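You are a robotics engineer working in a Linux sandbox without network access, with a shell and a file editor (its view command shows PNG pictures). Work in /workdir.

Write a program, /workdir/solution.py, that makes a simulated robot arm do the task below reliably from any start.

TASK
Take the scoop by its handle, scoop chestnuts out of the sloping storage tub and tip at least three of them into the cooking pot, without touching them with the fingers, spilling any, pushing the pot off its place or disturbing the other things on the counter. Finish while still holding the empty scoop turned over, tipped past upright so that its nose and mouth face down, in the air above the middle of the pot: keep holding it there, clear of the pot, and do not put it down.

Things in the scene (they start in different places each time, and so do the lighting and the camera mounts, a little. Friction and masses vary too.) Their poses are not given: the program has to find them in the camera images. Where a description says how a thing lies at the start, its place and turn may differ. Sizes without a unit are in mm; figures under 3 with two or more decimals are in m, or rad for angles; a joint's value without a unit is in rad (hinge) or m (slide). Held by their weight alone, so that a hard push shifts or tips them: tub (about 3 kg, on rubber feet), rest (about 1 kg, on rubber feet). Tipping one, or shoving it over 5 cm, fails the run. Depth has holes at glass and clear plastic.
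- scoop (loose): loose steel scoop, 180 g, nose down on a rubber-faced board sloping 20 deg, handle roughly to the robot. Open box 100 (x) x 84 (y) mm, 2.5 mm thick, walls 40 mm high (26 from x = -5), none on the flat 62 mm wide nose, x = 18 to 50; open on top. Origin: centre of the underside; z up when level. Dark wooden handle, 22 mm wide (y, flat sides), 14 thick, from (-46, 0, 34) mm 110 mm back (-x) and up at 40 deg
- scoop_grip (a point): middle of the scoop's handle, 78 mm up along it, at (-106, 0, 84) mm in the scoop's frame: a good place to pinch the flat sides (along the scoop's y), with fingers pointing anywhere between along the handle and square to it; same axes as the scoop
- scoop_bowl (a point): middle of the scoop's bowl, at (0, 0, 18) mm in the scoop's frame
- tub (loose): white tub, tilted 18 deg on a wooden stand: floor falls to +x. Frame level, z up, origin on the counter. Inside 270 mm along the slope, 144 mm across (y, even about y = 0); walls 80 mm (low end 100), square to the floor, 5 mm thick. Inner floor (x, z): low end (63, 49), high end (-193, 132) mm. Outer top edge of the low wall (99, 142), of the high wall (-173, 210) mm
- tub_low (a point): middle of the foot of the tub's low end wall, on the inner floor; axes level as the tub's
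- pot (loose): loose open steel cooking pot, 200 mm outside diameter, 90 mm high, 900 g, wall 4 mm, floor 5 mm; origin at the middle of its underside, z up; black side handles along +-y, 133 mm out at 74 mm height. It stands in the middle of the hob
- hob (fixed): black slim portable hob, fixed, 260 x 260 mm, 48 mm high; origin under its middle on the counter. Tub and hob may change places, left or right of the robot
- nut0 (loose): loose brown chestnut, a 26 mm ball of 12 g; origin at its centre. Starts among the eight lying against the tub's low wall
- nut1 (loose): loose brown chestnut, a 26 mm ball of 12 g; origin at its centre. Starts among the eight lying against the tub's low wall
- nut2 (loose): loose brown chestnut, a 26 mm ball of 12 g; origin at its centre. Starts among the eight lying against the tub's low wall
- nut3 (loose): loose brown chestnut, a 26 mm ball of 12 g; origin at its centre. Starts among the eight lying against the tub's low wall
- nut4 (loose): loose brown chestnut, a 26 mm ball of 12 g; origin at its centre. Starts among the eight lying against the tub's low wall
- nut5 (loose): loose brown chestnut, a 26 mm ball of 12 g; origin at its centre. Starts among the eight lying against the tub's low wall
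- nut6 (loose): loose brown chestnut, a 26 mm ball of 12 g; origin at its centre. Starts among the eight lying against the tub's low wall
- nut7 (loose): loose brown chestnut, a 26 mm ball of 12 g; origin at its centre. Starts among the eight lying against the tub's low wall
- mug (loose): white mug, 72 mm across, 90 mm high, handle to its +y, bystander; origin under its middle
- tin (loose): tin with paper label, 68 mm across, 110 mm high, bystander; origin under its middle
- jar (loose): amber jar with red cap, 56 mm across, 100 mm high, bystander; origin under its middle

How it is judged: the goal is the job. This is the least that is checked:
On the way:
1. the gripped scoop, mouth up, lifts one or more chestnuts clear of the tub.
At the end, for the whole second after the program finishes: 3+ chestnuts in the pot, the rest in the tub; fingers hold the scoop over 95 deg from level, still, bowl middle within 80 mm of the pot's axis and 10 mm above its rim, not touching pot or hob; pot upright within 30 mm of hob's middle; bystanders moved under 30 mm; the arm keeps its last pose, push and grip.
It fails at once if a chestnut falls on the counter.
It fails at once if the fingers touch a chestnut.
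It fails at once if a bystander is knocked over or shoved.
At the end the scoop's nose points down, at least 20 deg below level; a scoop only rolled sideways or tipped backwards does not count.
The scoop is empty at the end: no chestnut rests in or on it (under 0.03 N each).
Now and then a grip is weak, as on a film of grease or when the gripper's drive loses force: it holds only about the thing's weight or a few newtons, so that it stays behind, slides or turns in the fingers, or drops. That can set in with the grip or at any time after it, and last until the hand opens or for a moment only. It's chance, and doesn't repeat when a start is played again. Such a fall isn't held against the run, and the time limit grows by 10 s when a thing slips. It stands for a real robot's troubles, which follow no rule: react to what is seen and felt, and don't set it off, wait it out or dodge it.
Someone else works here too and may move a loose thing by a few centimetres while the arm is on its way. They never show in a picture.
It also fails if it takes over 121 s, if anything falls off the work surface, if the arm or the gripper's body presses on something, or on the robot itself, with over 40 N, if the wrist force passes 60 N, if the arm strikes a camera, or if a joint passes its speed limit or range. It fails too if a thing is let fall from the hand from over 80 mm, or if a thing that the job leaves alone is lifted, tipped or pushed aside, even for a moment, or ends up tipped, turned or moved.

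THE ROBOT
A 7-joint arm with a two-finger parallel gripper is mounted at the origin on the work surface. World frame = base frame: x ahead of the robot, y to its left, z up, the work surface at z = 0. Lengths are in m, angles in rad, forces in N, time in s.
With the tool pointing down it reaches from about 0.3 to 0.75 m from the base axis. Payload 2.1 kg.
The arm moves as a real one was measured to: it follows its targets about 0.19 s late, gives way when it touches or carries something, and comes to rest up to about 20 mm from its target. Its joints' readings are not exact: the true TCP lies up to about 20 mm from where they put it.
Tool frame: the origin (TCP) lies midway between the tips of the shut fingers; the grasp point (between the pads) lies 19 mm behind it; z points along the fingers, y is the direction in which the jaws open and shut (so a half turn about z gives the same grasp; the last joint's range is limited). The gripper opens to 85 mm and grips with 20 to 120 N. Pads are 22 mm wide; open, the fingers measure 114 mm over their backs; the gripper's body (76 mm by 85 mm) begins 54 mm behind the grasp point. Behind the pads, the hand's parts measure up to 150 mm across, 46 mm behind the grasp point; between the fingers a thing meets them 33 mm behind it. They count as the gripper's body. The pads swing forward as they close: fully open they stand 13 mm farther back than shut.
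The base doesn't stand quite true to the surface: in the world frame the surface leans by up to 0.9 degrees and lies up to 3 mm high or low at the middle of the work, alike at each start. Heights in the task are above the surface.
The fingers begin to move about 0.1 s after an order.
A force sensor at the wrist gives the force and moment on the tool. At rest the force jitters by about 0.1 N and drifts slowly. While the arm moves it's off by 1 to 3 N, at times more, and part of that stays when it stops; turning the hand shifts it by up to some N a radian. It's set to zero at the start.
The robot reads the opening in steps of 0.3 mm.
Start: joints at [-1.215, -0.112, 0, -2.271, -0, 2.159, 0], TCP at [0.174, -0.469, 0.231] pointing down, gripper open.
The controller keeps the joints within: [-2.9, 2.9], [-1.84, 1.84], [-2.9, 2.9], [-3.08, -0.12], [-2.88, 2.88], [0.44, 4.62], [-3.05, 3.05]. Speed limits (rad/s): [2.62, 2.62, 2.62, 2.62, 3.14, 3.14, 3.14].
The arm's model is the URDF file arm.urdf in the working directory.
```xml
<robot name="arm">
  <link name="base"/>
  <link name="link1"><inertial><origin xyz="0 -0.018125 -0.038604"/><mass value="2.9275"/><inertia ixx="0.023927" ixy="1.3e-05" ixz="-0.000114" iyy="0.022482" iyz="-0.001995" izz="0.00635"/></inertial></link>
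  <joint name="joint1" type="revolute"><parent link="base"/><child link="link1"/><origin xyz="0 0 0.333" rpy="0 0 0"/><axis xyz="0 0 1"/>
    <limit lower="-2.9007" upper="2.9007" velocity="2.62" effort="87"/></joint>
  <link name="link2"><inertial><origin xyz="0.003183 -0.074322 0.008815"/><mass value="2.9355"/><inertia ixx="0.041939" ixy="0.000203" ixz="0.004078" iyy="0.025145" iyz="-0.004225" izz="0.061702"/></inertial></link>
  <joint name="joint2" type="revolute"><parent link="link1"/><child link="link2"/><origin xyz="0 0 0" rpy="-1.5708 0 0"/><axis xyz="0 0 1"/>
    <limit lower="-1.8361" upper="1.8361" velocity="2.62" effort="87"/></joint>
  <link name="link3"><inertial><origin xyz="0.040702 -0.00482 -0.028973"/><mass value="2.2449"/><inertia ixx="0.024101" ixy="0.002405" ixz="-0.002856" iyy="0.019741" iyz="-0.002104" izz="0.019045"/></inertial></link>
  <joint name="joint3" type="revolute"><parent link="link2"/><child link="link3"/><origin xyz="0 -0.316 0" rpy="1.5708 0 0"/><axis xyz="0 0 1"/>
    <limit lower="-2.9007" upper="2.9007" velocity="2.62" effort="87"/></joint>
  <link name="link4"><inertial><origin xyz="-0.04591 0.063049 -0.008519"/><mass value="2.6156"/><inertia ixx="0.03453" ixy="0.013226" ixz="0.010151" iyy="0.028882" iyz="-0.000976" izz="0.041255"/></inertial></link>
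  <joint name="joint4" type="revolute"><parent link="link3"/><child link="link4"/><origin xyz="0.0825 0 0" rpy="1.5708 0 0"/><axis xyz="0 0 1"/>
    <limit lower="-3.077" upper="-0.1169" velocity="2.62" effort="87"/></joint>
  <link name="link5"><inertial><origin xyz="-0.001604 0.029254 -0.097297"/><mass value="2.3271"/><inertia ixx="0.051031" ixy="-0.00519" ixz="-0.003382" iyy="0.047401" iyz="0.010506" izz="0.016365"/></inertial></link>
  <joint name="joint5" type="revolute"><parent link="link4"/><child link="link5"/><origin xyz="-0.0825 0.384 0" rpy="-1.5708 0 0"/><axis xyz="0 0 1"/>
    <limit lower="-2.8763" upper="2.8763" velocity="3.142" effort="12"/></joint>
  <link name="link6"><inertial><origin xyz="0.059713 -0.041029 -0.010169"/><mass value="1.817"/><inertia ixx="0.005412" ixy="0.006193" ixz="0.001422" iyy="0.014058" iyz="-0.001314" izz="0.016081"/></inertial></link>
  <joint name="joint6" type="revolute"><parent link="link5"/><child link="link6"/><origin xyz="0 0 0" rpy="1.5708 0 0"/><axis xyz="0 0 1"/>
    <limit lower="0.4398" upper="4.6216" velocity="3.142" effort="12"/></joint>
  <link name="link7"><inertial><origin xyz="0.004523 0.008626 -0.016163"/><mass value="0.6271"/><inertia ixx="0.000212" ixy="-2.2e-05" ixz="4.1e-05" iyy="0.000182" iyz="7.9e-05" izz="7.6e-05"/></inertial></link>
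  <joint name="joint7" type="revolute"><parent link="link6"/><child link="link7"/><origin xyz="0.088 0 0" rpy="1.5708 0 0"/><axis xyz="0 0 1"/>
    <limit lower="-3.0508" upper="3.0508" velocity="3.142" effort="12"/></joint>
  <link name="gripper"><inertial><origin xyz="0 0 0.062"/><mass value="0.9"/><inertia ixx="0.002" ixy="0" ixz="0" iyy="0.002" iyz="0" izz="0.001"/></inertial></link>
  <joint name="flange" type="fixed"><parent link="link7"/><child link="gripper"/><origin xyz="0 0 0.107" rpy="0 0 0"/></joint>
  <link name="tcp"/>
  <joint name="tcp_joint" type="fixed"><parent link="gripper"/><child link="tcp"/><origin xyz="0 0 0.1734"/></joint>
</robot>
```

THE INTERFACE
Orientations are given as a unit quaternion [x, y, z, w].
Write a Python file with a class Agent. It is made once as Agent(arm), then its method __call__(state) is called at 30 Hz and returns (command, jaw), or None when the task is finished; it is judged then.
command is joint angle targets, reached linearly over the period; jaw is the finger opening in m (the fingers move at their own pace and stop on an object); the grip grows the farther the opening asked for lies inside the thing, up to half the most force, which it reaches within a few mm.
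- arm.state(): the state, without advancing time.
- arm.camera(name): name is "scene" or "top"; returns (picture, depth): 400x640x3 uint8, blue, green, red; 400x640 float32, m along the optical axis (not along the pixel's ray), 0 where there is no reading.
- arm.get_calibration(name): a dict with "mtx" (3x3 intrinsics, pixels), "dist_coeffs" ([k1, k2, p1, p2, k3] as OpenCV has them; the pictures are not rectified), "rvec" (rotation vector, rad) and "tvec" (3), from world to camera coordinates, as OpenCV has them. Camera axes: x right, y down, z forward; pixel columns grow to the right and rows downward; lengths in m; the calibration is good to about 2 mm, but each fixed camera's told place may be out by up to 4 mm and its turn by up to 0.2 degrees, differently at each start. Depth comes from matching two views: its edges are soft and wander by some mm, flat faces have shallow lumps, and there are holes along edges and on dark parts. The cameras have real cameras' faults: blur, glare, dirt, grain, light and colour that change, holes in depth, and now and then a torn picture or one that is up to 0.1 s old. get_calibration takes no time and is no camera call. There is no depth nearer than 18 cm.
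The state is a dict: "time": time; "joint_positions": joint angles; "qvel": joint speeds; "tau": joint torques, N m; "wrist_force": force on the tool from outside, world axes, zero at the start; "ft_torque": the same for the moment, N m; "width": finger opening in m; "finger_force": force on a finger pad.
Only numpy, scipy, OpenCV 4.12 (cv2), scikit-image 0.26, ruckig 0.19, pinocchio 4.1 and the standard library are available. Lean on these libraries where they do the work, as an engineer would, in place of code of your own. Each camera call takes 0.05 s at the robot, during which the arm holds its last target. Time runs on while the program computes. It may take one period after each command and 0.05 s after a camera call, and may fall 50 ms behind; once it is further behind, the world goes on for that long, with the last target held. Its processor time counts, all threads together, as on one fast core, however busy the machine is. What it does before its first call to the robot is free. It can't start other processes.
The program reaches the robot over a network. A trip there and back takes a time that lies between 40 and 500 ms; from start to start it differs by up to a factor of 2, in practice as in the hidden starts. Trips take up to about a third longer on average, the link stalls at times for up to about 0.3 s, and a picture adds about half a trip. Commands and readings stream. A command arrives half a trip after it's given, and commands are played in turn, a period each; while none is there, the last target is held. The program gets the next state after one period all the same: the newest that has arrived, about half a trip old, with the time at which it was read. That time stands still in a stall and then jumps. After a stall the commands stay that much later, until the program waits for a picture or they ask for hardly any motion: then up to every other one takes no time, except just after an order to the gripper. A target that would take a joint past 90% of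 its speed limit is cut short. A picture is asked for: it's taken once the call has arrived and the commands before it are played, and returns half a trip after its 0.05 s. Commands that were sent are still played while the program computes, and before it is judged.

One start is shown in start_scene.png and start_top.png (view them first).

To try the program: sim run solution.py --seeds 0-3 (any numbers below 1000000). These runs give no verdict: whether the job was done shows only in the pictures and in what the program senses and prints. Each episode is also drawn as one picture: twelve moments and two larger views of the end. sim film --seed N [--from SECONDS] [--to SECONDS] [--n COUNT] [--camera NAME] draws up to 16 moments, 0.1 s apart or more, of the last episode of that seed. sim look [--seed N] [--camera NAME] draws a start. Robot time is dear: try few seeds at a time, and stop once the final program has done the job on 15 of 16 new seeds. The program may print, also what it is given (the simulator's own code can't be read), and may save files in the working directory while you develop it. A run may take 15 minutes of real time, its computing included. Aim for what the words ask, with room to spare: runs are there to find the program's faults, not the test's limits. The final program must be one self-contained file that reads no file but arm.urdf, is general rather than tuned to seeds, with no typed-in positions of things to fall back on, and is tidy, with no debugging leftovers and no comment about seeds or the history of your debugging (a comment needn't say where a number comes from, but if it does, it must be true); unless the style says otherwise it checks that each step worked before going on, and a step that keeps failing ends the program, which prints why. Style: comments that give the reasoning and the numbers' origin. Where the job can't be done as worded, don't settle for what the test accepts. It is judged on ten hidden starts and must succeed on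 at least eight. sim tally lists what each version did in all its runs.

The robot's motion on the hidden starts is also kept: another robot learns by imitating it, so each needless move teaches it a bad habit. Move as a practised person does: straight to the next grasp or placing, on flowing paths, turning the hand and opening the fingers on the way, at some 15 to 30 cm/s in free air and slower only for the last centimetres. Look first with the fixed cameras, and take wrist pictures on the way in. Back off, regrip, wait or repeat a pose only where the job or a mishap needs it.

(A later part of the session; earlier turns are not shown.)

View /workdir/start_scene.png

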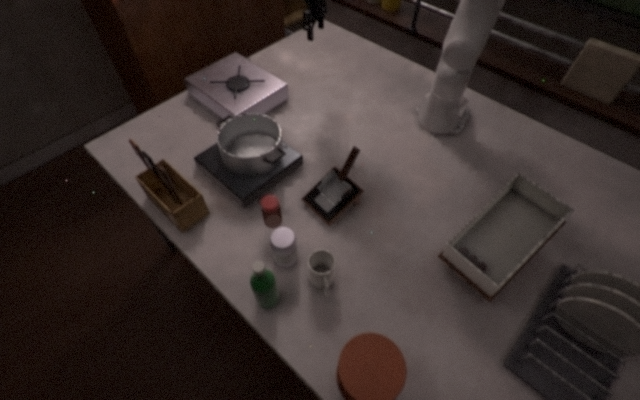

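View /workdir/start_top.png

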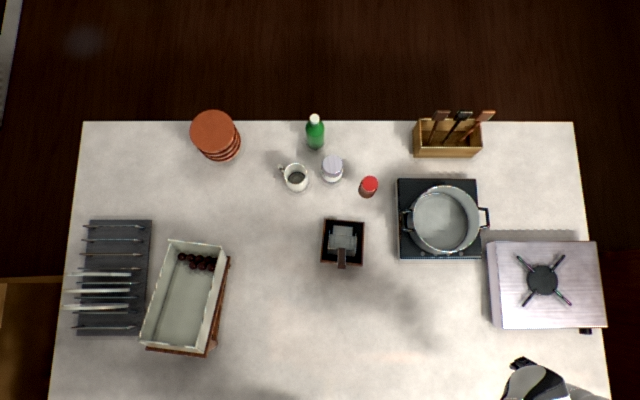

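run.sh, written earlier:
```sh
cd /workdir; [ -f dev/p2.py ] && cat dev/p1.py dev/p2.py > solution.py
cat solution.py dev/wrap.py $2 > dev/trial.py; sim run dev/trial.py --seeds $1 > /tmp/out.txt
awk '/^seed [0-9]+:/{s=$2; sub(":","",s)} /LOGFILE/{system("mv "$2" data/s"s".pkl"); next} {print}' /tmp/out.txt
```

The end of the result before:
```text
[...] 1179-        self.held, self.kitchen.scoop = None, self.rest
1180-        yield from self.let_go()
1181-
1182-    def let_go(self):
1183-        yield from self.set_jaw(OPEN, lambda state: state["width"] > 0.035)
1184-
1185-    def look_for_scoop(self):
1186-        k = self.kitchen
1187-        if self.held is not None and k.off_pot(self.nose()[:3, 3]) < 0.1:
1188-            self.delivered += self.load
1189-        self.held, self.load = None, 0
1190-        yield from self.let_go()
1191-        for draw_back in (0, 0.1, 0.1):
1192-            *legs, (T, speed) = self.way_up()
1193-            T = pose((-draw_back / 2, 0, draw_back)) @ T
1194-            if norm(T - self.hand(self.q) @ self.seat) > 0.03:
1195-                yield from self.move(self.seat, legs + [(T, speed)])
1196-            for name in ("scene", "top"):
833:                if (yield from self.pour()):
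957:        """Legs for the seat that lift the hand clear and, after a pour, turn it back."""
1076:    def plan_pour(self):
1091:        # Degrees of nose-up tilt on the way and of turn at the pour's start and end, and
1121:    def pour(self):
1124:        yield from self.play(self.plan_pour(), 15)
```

```bash
cd /workdir && sed -n 1,140p solution.py
```

```bash
cd /workdir && sed -n 140,330p solution.py
```

```bash
cd /workdir && sed -n 640,1125p solution.py
```

```bash
cd /workdir && cat dev/run.sh dev/ed.py; ls dev data; cat dev/wrap*.py dev/log*.py 2>/dev/null; cat dev/kin.py
```

```text
"""Scoop chestnuts out of the sloping tub and tip them into the pot.

Seeing: every thing is a set of boxes, found by a search in the depth pictures
and then fitted to depth and outline. The hand is fitted in the same pictures,
which cancels the errors of both the joint readings and the camera mounts.
Moving: the arm is soft and has joint friction, so its targets lead the wanted
path by what friction, damping and load take away. The softness is put to use
in the tub, where the nose is laid a few mm "into" the floor and the low wall.

Unless noted, lengths are in m and angles in rad; poses are 4x4 matrices.
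"""
import copy
from collections import deque
from functools import lru_cache

import cv2
import numpy as np
import pinocchio as pin
from scipy import ndimage
from scipy.spatial import cKDTree
from scipy.spatial.transform import Rotation

DT = 1 / 30
DEG = np.pi / 180
inv = np.linalg.inv
norm = np.linalg.norm


class Failure(Exception):
    """A step cannot be made to work."""


class Mishap(Exception):
    """A step went wrong in a way that another try may put right."""


def pose(xyz=(0, 0, 0), yaw=0.0, pitch=0.0, roll=0.0):
    """Positive pitch dips the x axis, that is, the scoop's nose."""
    T = np.eye(4)
    T[:3, :3] = pin.rpy.rpyToMatrix(float(roll), float(pitch), float(yaw))
    T[:3, 3] = xyz
    return T


def apply(T, points):
    return np.asarray(points) @ T[:3, :3].T + T[:3, 3]


def heading(T):
    """Yaw, read from the y axis so that it holds at any pitch."""
    return np.arctan2(-T[0, 1], T[1, 1])


def dip(T):
    """Pitch, over the full circle."""
    return np.arctan2(-T[2, 0], T[2, 2])


def raised(T, height):
    """The pose, lifted to a height if it is below it."""
    return pose((0, 0, max(height - T[2, 3], 0))) @ T


def angle_between(A, B):
    return norm(pin.log3(A[:3, :3].T @ B[:3, :3]))


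def wrap(angle):
    return (angle + np.pi) % (2 * np.pi) - np.pi


def thin(points, cell):
    """Indices of one point per cubic cell."""
    keys = np.floor(points / cell).astype(np.int64) @ [1, 1 << 20, 1 << 40]
    return np.unique(keys, return_index=True)[1]


# ------------------------------------------------------------------- shapes

class Shape:
    """A union of boxes (pose, half sizes), with points on its faces and edges."""

    def __init__(self, boxes, step):
        self.boxes, self.step = boxes, step
        self.to_box = np.array([inv(T) for T, _ in boxes], np.float32)
        self.half = np.array([h for _, h in boxes], np.float32)[:, :, None]
        faces, edges = [], []
        for T, half in boxes:
            ticks = [np.linspace(-h, h, 2 * int(np.ceil(2 * h / step)) + 1)[1::2] for h in half]
            for axis in range(3):
                for sign in (-1, 1):
                    grid = [[sign * half[k]] if k == axis else ticks[k] for k in range(3)]
                    faces.append(self._sample(T, grid, sign * T[:3, axis]))
                grid = [ticks[k] if k == axis else [-half[k], half[k]] for k in range(3)]
                edges.append(self._sample(T, grid, T[:3, axis]))
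        faces, edges = np.vstack(faces), np.vstack(edges)
        faces = faces[self.distance(faces[:, :3] + 5e-4 * faces[:, 3:]) > 1e-4]
        self.points, self.normals = faces[:, :3], faces[:, 3:]
        self.edges, self.tangents = edges[:, :3], edges[:, 3:]

    @staticmethod
    def _sample(T, grid, direction):
        points = apply(T, np.stack(np.meshgrid(*grid), -1).reshape(-1, 3))
        return np.hstack([points, np.broadcast_to(direction, points.shape)])

    def _local(self, points):
        return self.to_box[:, :3, :3] @ np.float32(points).T + self.to_box[:, :3, 3:]

    def distance(self, points):
        """Distance of points from the shape, 0 inside it."""
        return norm(np.maximum(abs(self._local(points)) - self.half, 0), axis=1).min(0)

    def cast(self, eye, points):
        """First hit of each ray from eye (0) through a point (1); inf for a miss."""
        start = self._local(eye[None])
        slope = 1 / (self._local(points) - start + 1e-12)
        middle, spread = -start * slope, self.half * abs(slope)
        near, far = (middle - spread).max(1), (middle + spread).min(1)
        return np.where(near <= far, near, np.inf).min(0)

    def visible(self, eye):
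        """The face points that the eye sees, and their normals."""
        front = np.flatnonzero(((eye - self.points) * self.normals).sum(1) > 0)
        seen = front[self.cast(eye, self.points[front]) > 0.999]
        return self.points[seen], self.normals[seen]

    def outline(self, eye):
        """The edge points on the silhouette, and the directions across it."""
        across = np.cross(self.tangents, self.edges - eye)
        across /= norm(across, axis=1, keepdims=True)
        miss = [np.isinf(self.cast(eye, self.edges + s * across)) for s in (-7e-4, 7e-4)]
        on = miss[0] != miss[1]
        return self.edges[on], across[on]


def box(x, y, z, frame=np.eye(4)):
    """A box from its limits in mm within a frame."""
    limits = np.array([x, y, z]) / 1000
    return frame @ pose(limits.mean(1)), abs(limits[:, 1] - limits[:, 0]) / 2
```

```text


def prism(radius, z, sides=12):
    """A cylinder about z (mm), as a regular prism of crossed boxes."""
    side = radius * np.tan(np.pi / sides)
    return [box((-radius, radius), (-side, side), z, pose(yaw=2 * np.pi * k / sides))
            for k in range(sides // 2)]


# Sizes from the task's description. The scoop's frame is used with its origin
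# moved to the grip point, about which it would turn in the fingers.
SCOOP_BASE = pose((0.106, 0, -0.084))               # centre of the underside
NOSE = SCOOP_BASE @ pose((0.050, 0, 0))             # middle of the nose's lower edge
BOWL = SCOOP_BASE @ pose((0, 0, 0.018))
HANDLE = pose(pitch=40 * DEG)                       # x runs down the handle
REST_SLOPE = 20 * DEG
TUB_SLOPE = 18 * DEG
TUB_FLOOR = pose((0.063, 0, 0.049), pitch=TUB_SLOPE)  # foot of the low wall, x downhill
HOB_HEIGHT = 0.048
POT_HEIGHT = 0.090
NUT_RADIUS = 0.013
ALL_NUTS = 8


def scoop_shape():
    """Handle, nose, floor, back wall and side walls."""
    boxes = [box((-32, 78), (-11, 11), (-7, 7), HANDLE),
             box((18, 50), (-31, 31), (0, 2.5), SCOOP_BASE),
             box((-50, 18), (-42, 42), (0, 2.5), SCOOP_BASE),
             box((-50, -47.5), (-42, 42), (0, 40), SCOOP_BASE)]
    for y in ((-42, -39.5), (39.5, 42)):
        boxes += [box((-50, -5), y, (0, 40), SCOOP_BASE), box((-5, 18), y, (0, 26), SCOOP_BASE)]
    return Shape(boxes, 0.004)


def tub_shape():
    return Shape([box((-275, 5), (-77, 77), (-5, 0), TUB_FLOOR),
                  box((0, 5), (-77, 77), (0, 100), TUB_FLOOR),
                  box((-275, -270), (-77, 77), (0, 80), TUB_FLOOR),
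                  box((-275, 5), (-77, -72), (0, 80), TUB_FLOOR),
                  box((-275, 5), (72, 77), (0, 80), TUB_FLOOR)], 0.007)


def pot_shape():
    wall = [box((96, 100), (-13, 13), (0, 90), pose(yaw=k * 15 * DEG)) for k in range(24)]
    return Shape(wall + prism(95, (0, 5)), 0.009)


@lru_cache
def hand_shape(opening_mm):
    """Two four-bar fingers, the gripper's body and the wrist, in the tool frame.

    The linkage (mm) is that of the common 85 mm adaptive gripper, checked against
    its outline in the pictures; body and wrist were measured in the depth pictures.
    """
    def bar(a, b, width, thickness):
        frame = pose((0, a[0] / 1000, a[1] / 1000), roll=np.arctan2(b[1] - a[1], b[0] - a[0]))
        return box((-width / 2, width / 2), (-4, norm(b - a) + 4),
                   (-thickness / 2, thickness / 2), frame)

    y = opening_mm / 2
    swing = np.arccos((y - 5.7) / 57.5)
    inner, crank = np.array([13.2, -101.7]), np.array([30.6, -106.0])
    knuckle = inner + 57.5 * np.array([np.cos(swing), np.sin(swing)])
    elbow = crank + 31.7 * np.array([np.cos(swing - 0.99), np.sin(swing - 0.99)])
    heel = knuckle + (18, -6.5)
    finger = [box((-11, 11), (y, y + 10), (knuckle[1] + 5, knuckle[1] + 44.5)),
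              bar(inner, knuckle, 35, 11), bar(crank, elbow, 22, 12),
              bar(elbow, heel, 22, 11), bar(heel, knuckle, 22, 14)]
    other = [(pose(yaw=np.pi) @ T, half) for T, half in finger]
    body = prism(37, (-180, -121)) + [box((-17, 17), (-38, 38), (-121, -100)),
                                      box((-17, 17), (-24, 24), (-100, -78))]
    wrist = prism(43, (-250, -180)) + [
        box((30, 88), (-30, 30), (-198, -180), pose(yaw=45 * DEG)),
        box((30, 92), (-30, 30), (0, 16), pose((0, 0, -0.226), yaw=45 * DEG, pitch=-17 * DEG))]
    return Shape(finger + other + body + wrist, 0.005)


# ------------------------------------------------------------------- seeing

CELL = 0.002    # of the grids on which chestnuts are looked for
VEILED = 0.25   # of the counter's brightness: without glare, chestnuts are darker


class Camera:
    def __init__(self, name, calibration):
        self.name = name
        self.K = np.array(calibration["mtx"], float)
        self.distortion = np.array(calibration["dist_coeffs"], float).ravel()
        self.R = cv2.Rodrigues(np.array(calibration["rvec"], float))[0]
        self.eye = -self.R.T @ np.ravel(calibration["tvec"])
        self.depth_scale = 1.0
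        self.maps = cv2.initUndistortRectifyMap(self.K, self.distortion, None, self.K,
                                                (640, 400), cv2.CV_32FC1)
        v, u = np.mgrid[:400, :640]
        self.rays = np.float32(np.dstack([u, v, np.ones_like(u)]) @ (inv(self.K).T @ self.R))

    def project(self, points):
        """Column, row and depth in the undistorted picture."""
        p = (points - self.eye) @ (self.K @ self.R).T
        return p[..., 0] / p[..., 2], p[..., 1] / p[..., 2], p[..., 2]


class View:
    """One undistorted picture, with its depth as points in the world."""

    def __init__(self, camera, picture, depth):
        self.camera = camera
        self.colour = cv2.GaussianBlur(
            cv2.remap(np.float32(picture), *camera.maps, cv2.INTER_LINEAR), (0, 0), 0.6)
        self.shade = np.log(self.colour @ np.full(3, 1 / 3, np.float32) + 20)
        self.depth = cv2.remap(depth, *camera.maps, cv2.INTER_NEAREST) * np.float32(camera.depth_scale)
        self.xyz = camera.rays * self.depth[..., None] + np.float32(camera.eye)
        # A pixel well behind its neighbour is a blend of an edge and its background.
        nearest = cv2.erode(np.where(self.depth > 0, self.depth, 9), np.ones((3, 3)))
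        self.valid = (self.depth > 0) & (self.depth - nearest < 0.02) & (self.xyz[..., 2] > -0.03)
        self.points = self.xyz[self.valid]

    def only(self, keep):
        """This view with a subset of its points."""
        view = copy.copy(self)
        view.points = self.points[keep]
        return view

    def without(self, shape, T, margin=0.012):
        """This view without the points that belong to a shape."""
        local = apply(inv(T), self.points)
        near = np.flatnonzero(((local > shape.points.min(0) - margin)
                               & (local < shape.points.max(0) + margin)).all(1))
        keep = np.ones(len(local), bool)
        keep[near] = shape.distance(local[near]) > margin
        return self.only(keep)

    def beside(self, centres, radii, margin=0.05):
        """This view without the raised points in or behind some spheres.

        That takes out the arm and also the false depth that trails from its edges.
        """
        high = np.flatnonzero(self.points[:, 2] > 0.02)
        rays, centres = self.points[high] - self.camera.eye, centres - self.camera.eye
        length = norm(rays, axis=1, keepdims=True)
        along = rays @ centres.T / length
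        miss = (centres ** 2).sum(1) - along ** 2 + np.maximum(along - length, 0) ** 2
        keep = np.ones(len(self.points), bool)
        keep[high] = (miss > (radii + margin) ** 2).all(1)
        return self.only(keep)

    def white(self):
        """The grey counter's colour, as a reference for the light."""
        counter = (self.valid & (abs(self.xyz[..., 2]) < 0.012))[::4, ::4]
        return np.median(self.colour[::4, ::4][counter], axis=0)

    def behind(self, points):
        """How far the seen surface lies behind each point; nan without a reading."""
        u, v, z = self.camera.project(points)
        seen = self.depth[np.clip(v + 0.5, 0, 399).astype(int), np.clip(u + 0.5, 0, 639).astype(int)]
        return np.where((seen > 0) & (u >= 0) & (u < 640) & (v >= 0) & (v < 400), seen - z, np.nan)

    def sample(self, image, points):
        """The image's values at a two-dimensional array of world points."""
        u, v, _ = self.camera.project(points)
        return cv2.remap(image, np.float32(u), np.float32(v), cv2.INTER_LINEAR,
                         borderMode=cv2.BORDER_REPLICATE)


def counter_plane(view):
    """The counter's slopes along x and y, and its height in the middle of the reach."""
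    p = view.points[::7]
    p = p[(abs(p[:, 2]) < 0.025) & (abs(p[:, 0] - 0.5) < 0.3) & (abs(p[:, 1]) < 0.6)]
    A = np.column_stack([p[:, 0] - 0.5, p[:, 1], np.ones(len(p))])
    keep = np.ones(len(p), bool)
    for _ in range(3):
        plane = np.linalg.lstsq(A[keep], p[keep, 2], rcond=None)[0]
        keep = abs(A @ plane - p[:, 2]) < 0.008
    return plane


def agreement(shape, poses, views, voids=None):
    """Score poses against the depth, from 1 (all surfaces seen in place) downward.

    Seeing through a surface counts against a pose, and so does a surface seen at
    one of the voids, points around the shape that should be air.
    """
    poses = np.asarray(poses)
    R, t = poses[:, :3, :3].transpose(0, 2, 1), poses[:, None, :3, 3]
    pick = np.linspace(0, len(shape.points) - 1, 160).astype(int)
    points, normals = shape.points[pick] @ R + t, shape.normals[pick] @ R
    score = 0
    for view in views:
        facing = np.einsum("ijk,ijk->ij", view.camera.eye - points, normals) > 0.25
        gap = view.behind(points)
```

```text

    def over_tub(self, point):
        x, y, _ = apply(inv(self.tub), point)
        return -0.17 < x < 0.1 and abs(y) < 0.05

    def off_pot(self, point):
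        """Distance of a point from the pot's axis."""
        return norm((point - self.pot[:3, 3])[:2])


# ------------------------------------------------------------------- moving

class Robot:
    """Kinematics, and the targets that make the soft arm follow a path."""

    # Controller and friction, from a regression on the arm's logged torques.
    JOINT_STIFFNESS = np.diag([45, 30, 45, 28, 35, 26, 10.0])
    FLANGE_STIFFNESS = np.diag([390, 390, 390, 14, 14, 14.0])
    JOINT_DAMPING = np.diag([5.4, 6.4, 4.0, 5.8, 3.6, 2.1, 1.0])
    FLANGE_DAMPING = np.diag([34, 34, 34, 1.8, 1.8, 1.8])
    FRICTION = np.array([0.29, 1.0, 0.9, 0.96, 0.6, 0.84, 0.45])
    BIAS = np.array([0.2, -0.55, -0.16, 0.63, 0.2, -0.08, 0.07])
    # True minus read joint angles: an offset, and a sag per N m of gravity torque.
    # From a regression on where the cameras see the hand and the held scoop.
    OFFSET = np.array([0.7, -5.0, 5.9, -3.8, 25.0, -5.7, 5.0]) / 1000
    SAG = np.array([0, -0.22, 0, -0.035, -6.0, -6.0, 0]) / 1000

    def __init__(self):
        self.model = pin.buildModelFromUrdf("arm.urdf")
        self.data = self.model.createData()
        self.tcp, self.flange = self.model.getFrameId("tcp"), self.model.getFrameId("gripper")
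        self.low, self.high = self.model.lowerPositionLimit, self.model.upperPositionLimit

    def forward(self, q):
        pin.framesForwardKinematics(self.model, self.data, q)
        return self.data.oMf[self.tcp].homogeneous

    def reading_error(self, q):
        return self.OFFSET + self.SAG * pin.computeGeneralizedGravity(self.model, self.data, q)

    def jacobian(self, q, frame):
        return pin.computeFrameJacobian(self.model, self.data, q, frame, pin.LOCAL_WORLD_ALIGNED)

    def spheres(self, q):
        """Centres and radii of balls that cover the hand (2), the wrist (7) and the arm."""
        hand = apply(self.forward(q), [(0, 0, -z) for z in (0.04, 0.11, 0.19, 0.26, 0.32)]
                     + [(0.045, 0.045, -0.19)])
        wrist = apply(self.data.oMi[5].homogeneous, [(0, 0, 0), (0, 0.08, 0), (0, 0.08, -0.1)])
        shoulder, elbow = (self.data.oMi[j].translation for j in (2, 4))
        links = [np.linspace(a, b, 5)[1:] for a, b in ((wrist[0], elbow), (elbow, shoulder),
                                                       (shoulder, np.zeros(3)))]
        radii = [0.05, 0.07, 0.055, 0.06, 0.065, 0.04, 0.07, 0.065, 0.055] + [0.11] * 12
        return np.vstack([hand, wrist] + links), np.array(radii)

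    def track(self, q, poses):
        """Joint angles along a dense path of TCP poses; None if it is out of reach."""
        path = []
        for T in poses:
            for _ in range(12):
                now = self.forward(q)
                error = np.concatenate([T[:3, 3] - now[:3, 3], pin.log3(T[:3, :3] @ now[:3, :3].T)])
                if norm(error) < 2e-5:
                    break
                J = self.jacobian(q, self.tcp)
                J_inv = J.T @ inv(J @ J.T + 1e-4 * np.eye(6))
                step = J_inv @ error
                # The spare joint keeps the elbow up and the joints off their ends.
                # It moves only in proportion to the hand, never on its own.
                ease = 6 * (np.maximum(self.low + 0.5 - q, 0) - np.maximum(q - self.high + 0.5, 0))
                ease = (ease - q * (0, 0, 1.5, 0, 0.3, 0, 0)) * min(norm(step), 0.3)
                q = q + np.clip(step + ease - J_inv @ (J @ ease), -0.3, 0.3)
            if norm(error) > 1e-3 or np.minimum(q - self.low, self.high - q).min() < 0.05:
                return None
            path.append(q)
        # Slow the whole move down if a joint would pass 60% of its speed limit.
        haste = max((abs(np.diff(path, axis=0)) / DT / self.model.velocityLimit).max() / 0.6, 1)
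        ticks = np.linspace(0, len(path) - 1, round(len(path) * haste))
        return resample(np.array(path), ticks) if haste < 3 else None

    def targets(self, path, load):
        """Targets that lead the path by the torque it takes, over the stiffness."""
        speeds = np.gradient(np.pad(path, ((1, 1), (0, 0)), "edge"), DT, axis=0)
        accelerations = np.gradient(speeds, DT, axis=0)
        # Friction changes sign over a few periods, so that the targets stay smooth.
        sliding = ndimage.gaussian_filter1d(np.tanh(speeds / 0.008), 1.5, axis=0, mode="constant")
        for q, v, a, s in zip(path, speeds[1:], accelerations[1:], sliding[1:]):
            J = self.jacobian(q, self.flange)
            torque = (self.FRICTION * s + self.BIAS + pin.crba(self.model, self.data, q) @ a
                      + (self.JOINT_DAMPING + J.T @ self.FLANGE_DAMPING @ J) @ v)
            if load is not None:
                lift = np.array([0, 0, SCOOP_WEIGHT])
                moment = np.cross(self.forward(q)[:3, :3] @ load, lift)
                torque += self.jacobian(q, self.tcp).T @ np.concatenate([lift, moment])
            lead = np.linalg.solve(self.JOINT_STIFFNESS + J.T @ self.FLANGE_STIFFNESS @ J, torque)
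            yield np.clip(q + lead - self.reading_error(q), self.low + 0.02, self.high - 0.02)


def resample(path, ticks):
    return np.column_stack([np.interp(ticks, np.arange(len(path)), joint) for joint in path.T])


def flow(start, legs, blend, turn_rate):
    """Poses, one per period, through legs of (pose, speed).

    Straight legs at constant speed are averaged over a window of blend seconds,
    which rounds the corners and eases the start and the stop.
    """
    keys = np.array([start] + [T for T, _ in legs])
    times = np.cumsum([0] + [max(norm(B[:3, 3] - A[:3, 3]) / speed, angle_between(A, B) / turn_rate, DT)
                             for A, (B, speed) in zip(keys, legs)])
    angles = np.unwrap(Rotation.from_matrix(keys[:, :3, :3]).as_euler("ZXY"), axis=0)
    t = np.arange(-blend / 2, times[-1] + blend / 2 + DT, DT)
    values = np.column_stack([np.interp(t, times, v) for v in np.hstack([keys[:, :3, 3], angles]).T])
    window = np.hanning(2 * int(blend / 2 / DT) + 1)
    values = ndimage.convolve1d(values, window / window.sum(), axis=0, mode="nearest")
    poses = np.tile(np.eye(4), (len(t), 1, 1))
    poses[:, :3, :3] = Rotation.from_euler("ZXY", values[:, 3:]).as_matrix()
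    poses[:, :3, 3] = values[:, :3]
    return poses


# ------------------------------------------------------------------ the job

SCOOP_WEIGHT = 0.18 * 9.81
SCOOP_CENTRE = apply(SCOOP_BASE, (-0.025, 0, 0.02))     # of mass, estimated from the shape
OPEN, SHUT = 0.06, 0.0      # 19 mm of air on each side of the handle; full force
FIRM = 40                   # N on a pad; a sound grip reads about 60
WANTED = 3
TRAVEL = 0.28               # m/s in free air
CLEAR_HEIGHT = 0.28         # of the grasp point: fingertips 50 mm above the tub's high wall
SWING_HEIGHT = 0.37         # of the grasp point: room for a scoop that dangles 177 mm below it
DIG_PITCH = 6 * DEG         # against the tub's floor, so that the nose's edge is what touches
LIFT_PITCH = -14 * DEG - TUB_SLOPE   # nose 14 deg up: the chestnuts roll to the back wall
END_PITCH = 110 * DEG       # mouth 20 deg and nose 70 deg below level


def choose_seat(tub):
    """Where the scoop should sit in the tool frame.

    The fingers point 35 deg across the handle: steep enough to keep the hand above
    the tub's walls while the nose comes up, flat enough to keep the wrist high when
    the scoop is turned over. A tub near the base calls for up to 48 deg, or the elbow
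    would fold to its limit. They pinch 3 mm above the grip point, which keeps the
    handle's end off the knuckles.
    """
    across = np.interp(norm(tub[:2, 3]), (0.46, 0.54), (48, 35)) * DEG
    grasp_point = HANDLE @ pose((-0.003, 0, 0), pitch=across - np.pi / 2, roll=np.pi)
    return inv(grasp_point @ pose((0, 0, 0.019)))


class Agent:
    def __init__(self, arm):
        cv2.setNumThreads(1)
        self.arm = arm
        self.robot, self.kitchen = Robot(), Kitchen()
        self.cameras = {name: Camera(name, arm.get_calibration(name)) for name in ("top", "scene")}
        self.state = None
        self.forces = deque(maxlen=4)
        self.q = self.target = None     # where the joints should be, and the order that gets them there
        self.jaw = OPEN
        self.hand_error = np.zeros(3)   # seen TCP minus the TCP of the joint readings
        self.seat = self.held = None    # the scoop's wanted and true pose in the tool frame
        self.rest = None                # the scoop's pose on its rest
        self.load = self.delivered = 0  # chestnuts in the scoop and in the pot
        self.steps = self.job()

    def __call__(self, state):
        self.state = state
        self.forces.append(state["wrist_force"])
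        try:
            next(self.steps)
        except StopIteration:
            return None
        except Failure as failure:
            print("Stopped:", failure)
            return None
        return self.target, self.jaw

    def job(self):
        """The steps are generators that yield once per period."""
        self.q = self.joints()
        self.survey()
        troubled = False
        for _ in range(8):
            try:
                if troubled:
                    yield from self.recover()
                    troubled = False
                if self.held is None:
                    yield from self.take_scoop()
                if not self.load and self.delivered < WANTED:
                    yield from self.go_to_tub()
                    yield from self.fill_scoop()
                if (yield from self.pour()):
                    print(f"Done: at least {self.delivered} chestnuts tipped into the pot.")
                    return
            except Mishap as mishap:
                print(f"At {self.state['time']:.1f} s: {mishap}.")
                troubled = True
        raise Failure("too many mishaps")

    # ---- looking

    def survey(self):
        for _ in range(3):
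            shots = [(camera, *self.arm.camera(name)) for name, camera in self.cameras.items()]
            if self.kitchen.survey(shots, self.robot.spheres(self.q)):
                self.seat = choose_seat(self.kitchen.tub)
                return
        raise Failure("the tub, the pot or the scoop is not to be seen")

    def look(self, name):
        view = View(self.cameras[name], *self.arm.camera(name))
        self.state = self.arm.state()
        self.forces.extend([self.state["wrist_force"]] * self.forces.maxlen)
        return view

    def joints(self):
        read = np.array(self.state["joint_positions"])
        return read + self.robot.reading_error(read)

    def hand(self, q=None):
        """The TCP's pose as the cameras would see it, by default at the latest reading."""
        return pose(self.hand_error) @ self.robot.forward(self.joints() if q is None else q)

    def nose(self):
        return self.hand(self.q) @ self.held @ NOSE

    def see_hand(self, view):
        """Measure where the hand is, if it shows, and return the view without it."""
        shape, told = hand_shape(round(1000 * self.state["width"])), self.hand()
        u, v, _ = view.camera.project(apply(told, (0, 0, -0.17)))
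        if not (0 < u < 640 and 0 < v < 400):       # the fingers alone are too thin to fit
            return view
        along = apply(inv(told), view.points)[:, 2]
        near = view.only((along > -0.235) & (along < -0.035))   # neither forearm nor handle
        shifts = np.mgrid[-3:4, -3:4, -3:4].reshape(3, -1).T * 0.006
        guess = search(shape, np.zeros(3), told[:3, 3] + shifts, [told], [view])
        seen = fit(shape, guess, [near], [0.02] * 3 + [0.004] * 3)
        error = self.hand_error + seen[:3, 3] - told[:3, 3]
        if norm(error) > 0.03 or agreement(shape, [seen], [view])[0] < 0.13:
            return view
        self.hand_error = error
        return view.without(shape, seen)

    def see_held(self, *names):
        """Measure how the scoop sits in the hand, with the first of the cameras that shows it."""
        for name in names:
            view = self.look(name)
            if self.state["width"] < 0.01:
                raise Mishap("the scoop has left the fingers")
            view = self.see_hand(view)
            seen = self.kitchen.find_held_scoop(view, self.hand() @ self.held)
            if seen is not None:
                self.held = inv(self.hand()) @ seen
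                return view.without(self.kitchen.scoop_shape, seen)
        raise Mishap("the scoop is not to be seen in the hand")

    def well_held(self, turn):
        """Whether the grip is firm, on the handle, and has turned by less than an angle."""
        along, _, across = apply(inv(self.held @ HANDLE), (0, 0, -0.019))
        return (self.state["finger_force"] > FIRM and abs(along) < 0.027 and abs(across) < 0.017
                and angle_between(self.held, self.seat) < turn)

    # ---- moving

    def plan(self, frame, legs, blend=0.6, turn_rate=1.0):
        """Joint path that takes a frame fixed in the hand through legs of (pose, speed)."""
        poses = flow(self.hand(self.q) @ frame, legs, blend, turn_rate)
        return self.robot.track(self.q, pose(-self.hand_error) @ poses @ inv(frame))

    def move(self, frame, legs, blend=0.6, turn_rate=1.0, force_limit=12):
        path = self.plan(frame, legs, blend, turn_rate)
        if path is None:
            raise Failure("the next move is out of the arm's reach")
        yield from self.play(path, force_limit)

    def drive(self, path):
        # Three periods more at the end: a picture taken next may be 0.1 s old.
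        path = np.pad(path, ((0, 3), (0, 0)), "edge")
        centre = None if self.held is None else apply(self.held, SCOOP_CENTRE)
        for self.q, self.target in zip(path, self.robot.targets(path, centre)):
            yield

    def play(self, path, force_limit):
        """Follow a joint path, watching the wrist force and the grip."""
        calm = np.mean(self.forces, axis=0)
        was_firm = self.held is not None and self.state["finger_force"] > FIRM
        weak_periods = 0
        for tick, _ in enumerate(self.drive(path)):
            yield
            if norm(np.mean(self.forces, axis=0) - calm) > force_limit:
                # The touch is up to half a second old: go back to before it.
                ticks = tick - 10 * (1 - np.cos(np.linspace(0, np.pi, 30)))
                yield from self.drive(resample(path, ticks))
                raise Mishap("the hand met something")
            lost = self.held is not None and self.state["width"] < 0.01
            weak_periods += was_firm and self.state["finger_force"] < FIRM
            # After a short lapse, a load is better off over the pot than over the counter.
            if lost or weak_periods > (8 if weak_periods and self.between_vessels() else 0):
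                yield from self.drive(resample(path, tick + np.cumsum(np.linspace(0.9, 0, 9))))
                raise Mishap("the scoop has left the fingers" if lost else "the grip went weak")

    def between_vessels(self):
        nose = self.nose()[:3, 3]
        return self.load and not self.kitchen.over_tub(nose) and self.kitchen.off_pot(nose) > 0.085

    def set_jaw(self, opening, done):
        """Move the fingers and wait, at most 1.5 s, until done(state)."""
        self.jaw = opening
        for _ in range(45):
            yield
            if done(self.state):
                return True
        return False

    def way_up(self):
        """Legs for the seat that lift the hand clear and, after a pour, turn it back."""
        T = raised(self.hand(self.q) @ self.seat, CLEAR_HEIGHT if self.held is None else SWING_HEIGHT)
        legs = [(T, 0.2)]
        if dip(T) > 50 * DEG:
            outward = np.arctan2(T[1, 3], T[0, 3])
            legs.append((pose(T[:3, 3], outward + 0.5 * wrap(heading(T) - outward), 30 * DEG), 0.2))
        return legs

    # ---- steps

    def take_scoop(self):
        k = self.kitchen
        # Drawn back along the fingers, so that their tips are 25 mm over the handle's end.
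        above = inv(self.seat) @ pose((0, 0, -0.075)) @ self.seat
        start, ready = self.hand(self.q) @ self.seat, k.scoop @ above
        legs = []
        if norm((ready - start)[:2, 3]) > 0.12:
            if dip(start) > 50 * DEG:
                legs = self.way_up()
                start = legs[-1][0]
            for share in (0.25, 0.85):
                T = pin.SE3.Interpolate(pin.SE3(start), pin.SE3(ready), share).homogeneous
                T[:3, 3] = (1 - share) * start[:3, 3] + share * ready[:3, 3]
                legs.append((raised(T, CLEAR_HEIGHT), TRAVEL))
        yield from self.move(self.seat, legs + [(ready, 0.2)])

        # One picture with both the hand and the handle in it; the scoop may have been moved.
        for _ in range(3):
            view = self.see_hand(self.look("scene"))
            scoop = k.settled(k.follow(k.scoop_shape, k.scoop, view, [0.005] * 3 + [0.02] * 3, True))
            if scoop is not None:
                break
        else:
            raise Mishap("the scoop is not where it was")
        k.scoop = scoop
        if self.rest is None:
            self.rest = scoop
        aside = norm((scoop @ above - ready)[:3, 3] - self.hand_error) > 0.02
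        legs = [(scoop @ above, 0.15)] if aside else []
        yield from self.move(self.seat, legs + [(scoop, 0.12)], 0.5, force_limit=7)
        firm = yield from self.set_jaw(SHUT, lambda state: state["finger_force"] > FIRM)
        if not firm or abs(self.state["width"] - 0.022) > 0.004:
            raise Mishap("the fingers have no firm hold of the handle")
        self.held = self.seat

    def in_tub(self, x, y, z, pitch):
        """A pose of the nose against the tub's floor (z = 0) and low wall (x = 0)."""
        return self.kitchen.tub @ TUB_FLOOR @ pose((x, y, z), pitch=pitch)

    def hover(self):
        """Nose 25 mm above the side walls, where the camera still sees it."""
        return self.in_tub(-0.11, 0, 0.105, DIG_PITCH)

    def go_to_tub(self):
        k = self.kitchen
        frame, start, hover = self.held @ NOSE, self.nose(), self.hover()
        legs = []
        if not k.over_tub(start[:3, 3]):
            # An arc high enough for a scoop that has sagged in the fingers to clear the wall.
            height = hover[2, 3] + 0.045
            legs = [(raised(start, height), 0.22)]
            if dip(start) > 60 * DEG:
                legs = [(T @ inv(self.seat) @ frame, speed) for T, speed in self.way_up()]
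            toward = (start - hover)[:3, 3] * (1, 1, 0)
            legs.append((raised(pose(0.02 * toward / norm(toward)) @ hover, height), TRAVEL))
        yield from self.move(frame, legs + [(hover, 0.2)], 0.7)
        for _ in range(3):
            view = self.see_held("scene", "top", "scene")
            tub = k.follow(k.tub_shape, k.tub, view, k.STANDING)
            if tub is not None:
                break
        else:
            raise Failure("the tub is no longer to be seen")
        k.tub = tub
        # Turned much farther, the scoop would bring the hand down on the tub's high wall.
        if not self.well_held(14 * DEG):
            raise Mishap("the scoop has shifted in the fingers")

    def fill_scoop(self):
        k = self.kitchen
        for attempt in range(4):
            if attempt:
                # Too few for a trip: let them roll back from low down, and see how they lie now.
                yield from self.move(self.held @ NOSE, [(self.in_tub(-0.05, 0, 0.07, -TUB_SLOPE), 0.15),
                                                        (self.in_tub(-0.1, 0, 0.03, DIG_PITCH), 0.1)],
                                     0.5, 0.7)
                k.choose_lane(self.look("top"))
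            y = k.lane
            stroke = [
                # Down behind the chestnuts and under them to the wall. The arm gives
                # about 2 mm per newton, so 7 mm too deep is a light, sure touch.
                ((-0.1, y, 0.018, DIG_PITCH), 0.15),
                ((-0.08, y, -0.007, DIG_PITCH), 0.07),
                ((-0.01, y, -0.007, DIG_PITCH), 0.06),
                ((0.008, y, -0.005, DIG_PITCH), 0.04),
                # Up the wall, which holds the chestnuts on the nose until it points up;
                # the nose rises fast enough to keep the scoop's heel off the floor. It also
                # makes for the middle, where a chestnut beside it falls through the gap to
                # the side wall instead of riding up that wall and over the rim.
                ((0.002, y, 0.012, -1 * DEG), 0.07),
                ((0.0, 0, 0.055, -20 * DEG), 0.07),
                ((-0.003, 0, 0.085, -29 * DEG), 0.05),
                ((-0.025, 0, 0.125, LIFT_PITCH), 0.1)]
            legs = [(self.in_tub(*key), speed) for key, speed in stroke]
            # Wedging under a chestnut can take up to 15 N for a moment.
            yield from self.move(self.held @ NOSE, legs, blend=0.4, turn_rate=0.5, force_limit=18)
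            view = self.see_held("top", "scene", "top")
            k.follow_pot(view)
            if not self.well_held(16 * DEG) or dip(self.nose()) > 0:
                raise Mishap("the scoop has shifted in the fingers")
            count, clear = k.nuts_in_scoop(view, self.hand() @ self.held)
            if count == 0 or (count + self.delivered < WANTED and not clear):
                view = self.see_held("scene", "top")
                count = max(count, k.nuts_in_scoop(view, self.hand() @ self.held)[0])
            if count and (attempt or count + self.delivered >= WANTED - 1):
                self.load = count
                return
        raise Failure("the scoop keeps coming up empty")

    def plan_pour(self):
        """Carry the scoop over the pot and turn it over about its nose, in one move.

        Tipped in one plane, the wrist would swing 0.7 m, which is more than the arm
        has in hand. So the nose also turns on, the way the scoop was carried, and the
        wrist goes round the pot on the robot's side.
        """
        k = self.kitchen
        start, rim = self.nose(), apply(k.pot, (0, 0, POT_HEIGHT))
        outward = np.arctan2(rim[1], rim[0])
        side = np.sign(outward - np.arctan2(k.tub[1, 3], k.tub[0, 3]))

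        def over_pot(turn, pitch, back, up):
            return pose(rim, yaw=outward + side * turn * DEG) @ pose((-back, 0, up), pitch=pitch)

        # Degrees of nose-up tilt on the way and of turn at the pour's start and end, and
        # extra height at the end; the first choice that is in reach and free is taken.
        for tilt, first, last, lift in ((22, 55, 115, 0), (14, 55, 130, 0), (14, 70, 130, 0.03),
                                        (14, 40, 145, 0.03), (10, 55, 100, 0.06), (10, 55, 130, 0.09)):
            # Nose over the middle and never below the rim; at the end, the bowl over the middle.
            legs = [(over_pot(first, -5 * DEG, 0.02, 0.035), 0.15),
                    (over_pot(first + 15, 35 * DEG, 0.015, 0.022), 0.1),
                    (over_pot(last, END_PITCH, 0.034, 0.045 + lift), 0.1)]
            if self.load + self.delivered < WANTED:     # only empty it: there are more to fetch
                legs[-1] = (over_pot(first + 15, 45 * DEG, 0.015, 0.035), 0.04)
            if k.off_pot(start[:3, 3]) < 0.1:
                legs = [leg for leg in legs[:-1] if dip(leg[0]) > dip(start)] + legs[-1:]
            elif self.load:
                nose_up = pose(start[:3, 3], heading(start), LIFT_PITCH + TUB_SLOPE)
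                legs = [(raised(nose_up, rim[2] + 0.11), 0.18),
                        (over_pot(first - 5, -tilt * DEG, 0.05, 0.1), 0.25)] + legs
            else:
                legs = [(raised(start, rim[2] + 0.08), 0.22),
                        (over_pot(first, 30 * DEG, 0.02, 0.07), TRAVEL)] + legs[-1:]
            path = self.plan(self.held @ NOSE, legs, 0.7, 0.8)
            if path is not None and min(self.clearance(q) for q in path[:len(path) // 3:-8]) > 0.02:
                return path
        raise Failure("there is no free way to turn the scoop over the pot")

    def clearance(self, q):
        """Least distance of the wrist from the things on the counter."""
        centres, radii = self.robot.spheres(q)
        # The fifth nearest point, so that stray depth readings do not count.
        return (self.kitchen.things.query(centres[2:9], [5])[0][:, 0] - radii[2:9]).min()

    def pour(self):
        """Tip the load into the pot; returns whether the job is done."""
        k = self.kitchen
        yield from self.play(self.plan_pour(), 15)
        self.load, self.delivered = 0, self.delivered + self.load
```

```text
cd /workdir; [ -f dev/p2.py ] && cat dev/p1.py dev/p2.py > solution.py
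cat solution.py dev/wrap.py $2 > dev/trial.py; sim run dev/trial.py --seeds $1 > /tmp/out.txt
awk '/^seed [0-9]+:/{s=$2; sub(":","",s)} /LOGFILE/{system("mv "$2" data/s"s".pkl"); next} {print}' /tmp/out.txt
def rep(a,b,n=1):
    s=open('/workdir/solution.py').read(); assert s.count(a)==n,(a,s.count(a)); open('/workdir/solution.py','w').write(s.replace(a,b))
def cut(a,b): s=open('/workdir/solution.py').read(); i=s.index(a); return s[i:s.index(b,i)] if b else s[i:]
data:
g_1799216760166.pkl
g_1799216760324.pkl
g_1799216760513.pkl
g_1799216760549.pkl
g_1799216766170.pkl
g_1799216766634.pkl
g_1799216766980.pkl
g_1799216767086.pkl
i_1799218376463.pkl
i_1799218376743.pkl
i_1799218377038.pkl
s0.pkl
s1.pkl
s10.pkl
s1006.pkl
s1007.pkl
s1012.pkl
s11.pkl
s12.pkl
s13.pkl
s14.pkl
s15.pkl
s16.pkl
s17.pkl
s18.pkl
s19.pkl
s2.pkl
s20.pkl
s21.pkl
s22.pkl
s23.pkl
s24.pkl
s25.pkl
s26.pkl
s27.pkl
s28.pkl
s3.pkl
s30.pkl
s31.pkl
s32.pkl
s33.pkl
s34.pkl
s35.pkl
s36.pkl
s37.pkl
s38.pkl
s39.pkl
s4.pkl
s40.pkl
s41.pkl
s42.pkl
s5.pkl
s6.pkl
s7.pkl
s8.pkl
s9.pkl

dev:
an.py
cal.py
cal2.py
common.py
ct.py
ed.py
ends.py
fin.py
grab.py
ident.py
inj.tpl
kin.py
p1.py
p2.old
run.sh
t1.py
t10.py
t11.py
t2.py
t3.py
t4.py
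t5.py
t6.py
t7.py
t8.py
t9.py
trial.py
v.py
v2.py
v3.py
v4.py
v5.py
v6.py
wrap.py

import pickle, time as _time, traceback
np.set_printoptions(precision=3,suppress=True,linewidth=170)
_A=Agent; _fit=fit; _fn=find_nuts; LOG=dict(log=[],pics=[],fits=[],nuts=[])
def fit(shape,guess,views,*a,**k):
    T=_fit(shape,guess,views,*a,**k); LOG['fits'].append((len(LOG['pics'])-1,shape.boxes,T.copy())); return T
def find_nuts(view,frame,*a):
    r=_fn(view,frame,*a); LOG['nuts'].append((max(i for i,p in enumerate(LOG['pics']) if p['name']==view.camera.name),frame.copy(),a,r)); return r
class _Arm:
    def __init__(s,a): s.a=a
    def __getattr__(s,n): return getattr(s.a,n)
    def camera(s,n):
        r=s.a.camera(n); LOG['pics'].append(dict(name=n,shot=r,st=s.a.state(),i=len(LOG['log']))); return r
class Agent(_A):
    def __init__(s,arm): super().__init__(_Arm(arm))
    def __call__(s,st):
        try: c=super().__call__(st)
        except Exception: print(traceback.format_exc()); c=None
        if c is not None: LOG['log'].append(dict(st=st,c=c,q=s.q,held=s.held,err=s.hand_error,tub=s.kitchen.tub,pot=s.kitchen.pot))
        else:
            LOG['cams']={n:(s.arm.get_calibration(n),c_.eye,c_.depth_scale) for n,c_ in s.cameras.items()}
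            f='data/r_%d.pkl'%(_time.time()*1e6); pickle.dump(LOG,open(f,'wb')); print('LOGFILE',f)
        return c
    def see_hand(s,v):
        r=super().see_hand(v); s._h='hand %s%s'%((s.hand_error*1e3).round(1),'' if r is not v else ' UNSEEN')
        if s.held is None: print(s._h)
        return r
    def see_held(s,*n):
        v=super().see_held(*n); D=inv(s.seat)@s.held; T=s.hand()@s.held
        print('%.1f'%s.state['time'],v.camera.name,s._h,'held',(D[:3,3]*1e3).round(1),(pin.log3(D[:3,:3])/DEG).round(1),'sc %.2f dip %.0f offpot %.0f ff %.0f'%(agreement(s.kitchen.scoop_shape,[T],[v])[0],dip(T)/DEG,1e3*s.kitchen.off_pot((T@BOWL)[:3,3]),s.state['finger_force'])); return v
    def plan_pour(s): p=super().plan_pour(); print("load",s.load,"lane",round(s.kitchen.lane,3),"pour clear %.3f"%min(s.clearance(q) for q in p[:len(p)//3:-8]),len(p),p[-1].round(2)); return p
_fo=Kitchen.follow
def _f(s,sh,T,*a):
    r=_fo(s,sh,T,*a)
    if r is None or norm((r-T)[:3,3])>.007: print('MOVED',len(sh.boxes),None if r is None else ((r-T)[:3,3]*1e3,angle_between(r,T)/DEG))
    return r
Kitchen.follow=_f
from an import *
d=ld(34); a=agent(d); k=a.kitchen; q0=d['pics'][0]['st']['joint_positions']; a.clearance=lambda q:1
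lay=[];STEEP=0
for s in list(range(3,29))+list(range(30,42))+[38,38,9,11]:
    e=ld(s); lay.append((e['log'][0]['tub'],e['log'][0]['pot'],[T for j,b,T in e['fits'] if len(b)==8][0]))
def sim(L):
    k.tub,k.pot,k.scoop=L; a.seat=choose_seat(k.tub if not STEEP else np.eye(4)); a.q=q0; a.held=None; a.load=0; a.hand_error=np.zeros(3); P=[]; a.state=dict(width=.022,finger_force=60,joint_positions=q0)
    def play(p,f): P.append(p); a.q=p[-1]; yield
    def sj(*x): yield; return True
    a.play=play; a.set_jaw=sj; a.look=lambda n:1; a.see_hand=lambda v:1; a.see_held=lambda *n,**kw:1; k.follow=lambda s,T,*x:T; k.follow_pot=lambda v:0; k.nuts_in_scoop=lambda *x:(4,True)
    try:
        for g in(a.take_scoop(),a.go_to_tub(),a.fill_scoop()): list(g)
        P.append(a.plan_pour())
    except Failure as e: return len(P)
    return P
rng=np.random.default_rng(1)
def pert(T): X=pose(yaw=rng.uniform(-8,8)*DEG)@T; X[:3,3]=T[:3,3]+[*rng.uniform(-.03,.03,2),0]; return X
LL=[[pert(T) for T in l] for l in lay*3]
def ev():
    r=[sim(l) for l in LL]; ok=[x for x in r if not isinstance(x,int)]
    v=np.array([[abs(np.diff(p,axis=0)).max()*30 for p in P] for P in ok]); tr=np.array([[abs(np.diff(p,axis=0)).sum() for p in P] for P in ok])
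    print('fail',[(x,l[0][:2,3],round(heading(l[0])/DEG)) for x,l in zip(r,LL) if isinstance(x,int)],'vmax',v.max(0),'v90',np.percentile(v,90,axis=0),'travel',tr.mean(0),'q4min %.2f'%min(p[:,3].min() for P in ok for p in P))
if len(sys.argv)>1:
  for w,c3,c5 in[(1,1.5,.3),(1,.5,.3),(1,.5,.6),(1,1,1),(.3,1.5,.3),(.3,.5,.3),(.3,1,1),(.3,.2,0),(1,0,0)]:
    Robot.READINESS=np.diag([1,1,1,1,w,1,1.]); Robot.CENTRING=np.array([0,0,c3,0,c5,0,0]); print(w,c3,c5,end=' '); ev()
else: ev()
STEEP=1; o=[]
for s in list(range(3,29)):
    a=agent(ld(s)); k=a.kitchen; P=sim((k.tub,k.pot,k.scoop)); o.append(-1 if isinstance(P,int) else round(1e3*min(a.clearance(q) for q in P[-1][::-5])))
print(o)
```

```bash
cd /workdir && export OMP_NUM_THREADS=1 OPENBLAS_NUM_THREADS=1 && cp solution.py dev/v16_solution.txt && cat > dev/pc.py <<'E'
import re,sys
sys.argv=sys.argv[:1]
src=open('dev/kin.py').read(); exec(src[:src.index('if len(sys.argv)')])
S=scoop_shape(); Pt=pot_shape(); H=hand_shape(22)
def prof(qs,held,pot,err=np.zeros(3)):
    o=[]
    for q in qs:
        T=inv(pot)@pose(err)@a.robot.forward(q); n=T@held@NOSE
        o.append((dip(n)/DEG,1e3*(n[2,3]-.005),1e3*norm(n[:2,3]),1e3*Pt.distance(apply(T@held,S.edges)).min(),1e3*Pt.distance(apply(T,H.edges[::3])).min()))
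    return np.array(o)
if __name__=='__main__':
    ev()
    for i,l in enumerate(lay[::4]):
        P=sim(l); o=prof(P[-1],a.held,k.pot); print(len(o),'scoop %.0f hand %.0f'%(o[:,3].min(),o[:,4].min()),'nose height at 10/20/30/40/50',np.interp([10,20,30,40,50],np.maximum.accumulate(o[:,0]),o[:,1]).round())
        if i==0: print(o[::5].round())
    print(src[src.index('STEEP=1'):] and exec(src[src.index('STEEP=1'):]))
E
python dev/pc.py | grep -v "^ \[\|^\[\[" ; cd dev; python - <<'E'
from ed import *
old=cut("            # Nose over the middle and never below the rim;","            path = self.plan(self.held @ NOSE, legs, 0.7, 0.8)")
new='''            # The bowl sinks into the middle of the pot as it tips, so that the chestnuts drop
            # only 50 mm and stay below the rim; it rises again while it turns over.
            legs = [(over_pot(first, -3 * DEG, 0.045, -0.005), 0.15),
                    (over_pot(first + 5, 14 * DEG, 0.042, -0.037), 0.1),
                    (over_pot(first + 15, 40 * DEG, 0.025, -0.037), 0.1),
                    (over_pot(last, END_PITCH, -0.034, 0.045 + lift), 0.1)]
            if self.load + self.delivered < WANTED:     # only empty it: there are more to fetch
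                legs[-1] = (over_pot(first + 15, 45 * DEG, 0, 0.035), 0.12)
            if k.off_pot(start[:3, 3]) < 0.1:
                legs = [leg for leg in legs[:-1] if self.load and dip(leg[0]) > dip(start)] + legs[-1:]
            elif self.load:
                nose_up = pose(start[:3, 3], heading(start), LIFT_PITCH + TUB_SLOPE)
                legs = [(raised(nose_up, rim[2] + 0.11), 0.18),
                        (over_pot(first - 5, -tilt * DEG, 0.01, 0.1), 0.25)] + legs
            else:
                legs = [(raised(start, rim[2] + 0.08), 0.22),
                        (over_pot(first, 30 * DEG, -0.02, 0.07), TRAVEL)] + legs[-1:]
'''
rep(old,new)
rep("def over_pot(turn, pitch, back, up):","def over_pot(turn, pitch, ahead, up):")
rep("pose((-back, 0, up), pitch=pitch)","pose((ahead, 0, up), pitch=pitch)")
E
cd ..; echo NEW; python dev/pc.py
```

```text
fail [] vmax [0.66 0.35 1.59 0.87 1.32] v90 [0.56 0.33 1.23 0.84 1.  ] travel [ 3.05  0.56  3.26  4.66 11.61] q4min -2.97
183 scoop 34 hand 121 nose height at 10/20/30/40/50 [115. 112. 109. 109. 112.]
196 scoop 34 hand 122 nose height at 10/20/30/40/50 [115. 112. 109. 109. 112.]
186 scoop 34 hand 121 nose height at 10/20/30/40/50 [115. 112. 109. 109. 112.]
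208 scoop 34 hand 121 nose height at 10/20/30/40/50 [115. 112. 109. 109. 112.]
210 scoop 34 hand 122 nose height at 10/20/30/40/50 [115. 112. 109. 109. 112.]
200 scoop 34 hand 121 nose height at 10/20/30/40/50 [115. 112. 109. 109. 112.]
189 scoop 34 hand 122 nose height at 10/20/30/40/50 [115. 112. 109. 109. 112.]
201 scoop 34 hand 122 nose height at 10/20/30/40/50 [115. 112. 109. 109. 112.]
200 scoop 34 hand 122 nose height at 10/20/30/40/50 [115. 112. 109. 109. 112.]
194 scoop 34 hand 122 nose height at 10/20/30/40/50 [115. 112. 109. 109. 112.]
197 scoop 34 hand 121 nose height at 10/20/30/40/50 [115. 112. 109. 109. 112.]
[95, 94, 87, 63, 93, 71, 69, 83, 130, 77, 67, 64, 74, 135, 134, 72, 93, 84, 123, 110, 70, 126, 126, 122, 74, 111]
None
NEW
fail [] vmax [0.66 0.35 1.59 0.87 1.2 ] v90 [0.56 0.33 1.23 0.84 1.11] travel [ 3.05  0.56  3.26  4.66 11.98] q4min -2.97
197 scoop 22 hand 60 nose height at 10/20/30/40/50 [57. 49. 48. 51. 60.]
[[-14. 125. 471. 338. 410.]
 [-14. 126. 471. 338. 410.]
 [-14. 133. 471. 339. 412.]
 [-14. 153. 471. 342. 416.]
 [-14. 178. 465. 342. 420.]
 [-14. 191. 442. 326. 411.]
 [-15. 193. 404. 294. 390.]
 [-15. 192. 362. 258. 366.]
 [-16. 191. 321. 222. 340.]
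 [-17. 191. 279. 188. 313.]
 [-18. 190. 237. 156. 285.]
 [-18. 189. 196. 129. 257.]
 [-19. 188. 154. 110. 227.]
 [-20. 187. 112.  95. 198.]
 [-20. 187.  71.  82. 169.]
 [-21. 185.  30.  67. 143.]
 [-20. 177.   4.  57. 121.]
 [-17. 159.  18.  45. 105.]
 [-13. 136.  26.  32.  91.]
 [ -9. 112.  34.  23.  76.]
 [ -4.  90.  41.  24.  64.]
 [  2.  72.  43.  26.  60.]
 [  9.  58.  43.  27.  64.]
 [ 16.  50.  40.  26.  73.]
 [ 23.  48.  36.  26.  87.]
 [ 30.  48.  31.  30. 102.]
 [ 38.  49.  27.  38. 117.]
 [ 44.  54.  22.  46. 132.]
 [ 51.  61.  18.  48. 147.]
 [ 57.  69.  14.  47. 157.]
 [ 64.  76.  12.  48. 164.]
 [ 70.  84.  11.  51. 168.]
 [ 77.  91.  13.  54. 170.]
 [ 83.  99.  16.  55. 170.]
 [ 90. 107.  20.  57. 168.]
 [ 96. 114.  25.  59. 162.]
 [103. 122.  29.  63. 155.]
 [108. 127.  33.  66. 149.]
 [109. 130.  34.  67. 147.]
 [110. 130.  34.  67. 147.]]
210 scoop 22 hand 60 nose height at 10/20/30/40/50 [57. 49. 48. 50. 60.]
200 scoop 22 hand 59 nose height at 10/20/30/40/50 [57. 49. 48. 51. 60.]
222 scoop 22 hand 60 nose height at 10/20/30/40/50 [57. 49. 48. 51. 60.]
223 scoop 22 hand 60 nose height at 10/20/30/40/50 [57. 49. 48. 50. 60.]
214 scoop 22 hand 60 nose height at 10/20/30/40/50 [57. 49. 48. 51. 60.]
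203 scoop 22 hand 60 nose height at 10/20/30/40/50 [57. 49. 48. 50. 60.]
215 scoop 22 hand 60 nose height at 10/20/30/40/50 [57. 49. 48. 50. 60.]
213 scoop 22 hand 60 nose height at 10/20/30/40/50 [57. 49. 48. 51. 60.]
207 scoop 22 hand 60 nose height at 10/20/30/40/50 [57. 49. 48. 50. 60.]
212 scoop 22 hand 60 nose height at 10/20/30/40/50 [57. 49. 48. 51. 60.]
[93, 94, 83, 63, 90, 71, 69, 83, 130, 76, 65, 62, 74, 135, 134, 72, 90, 80, 123, 107, 70, 120, 126, 122, 71, 111]
None
```

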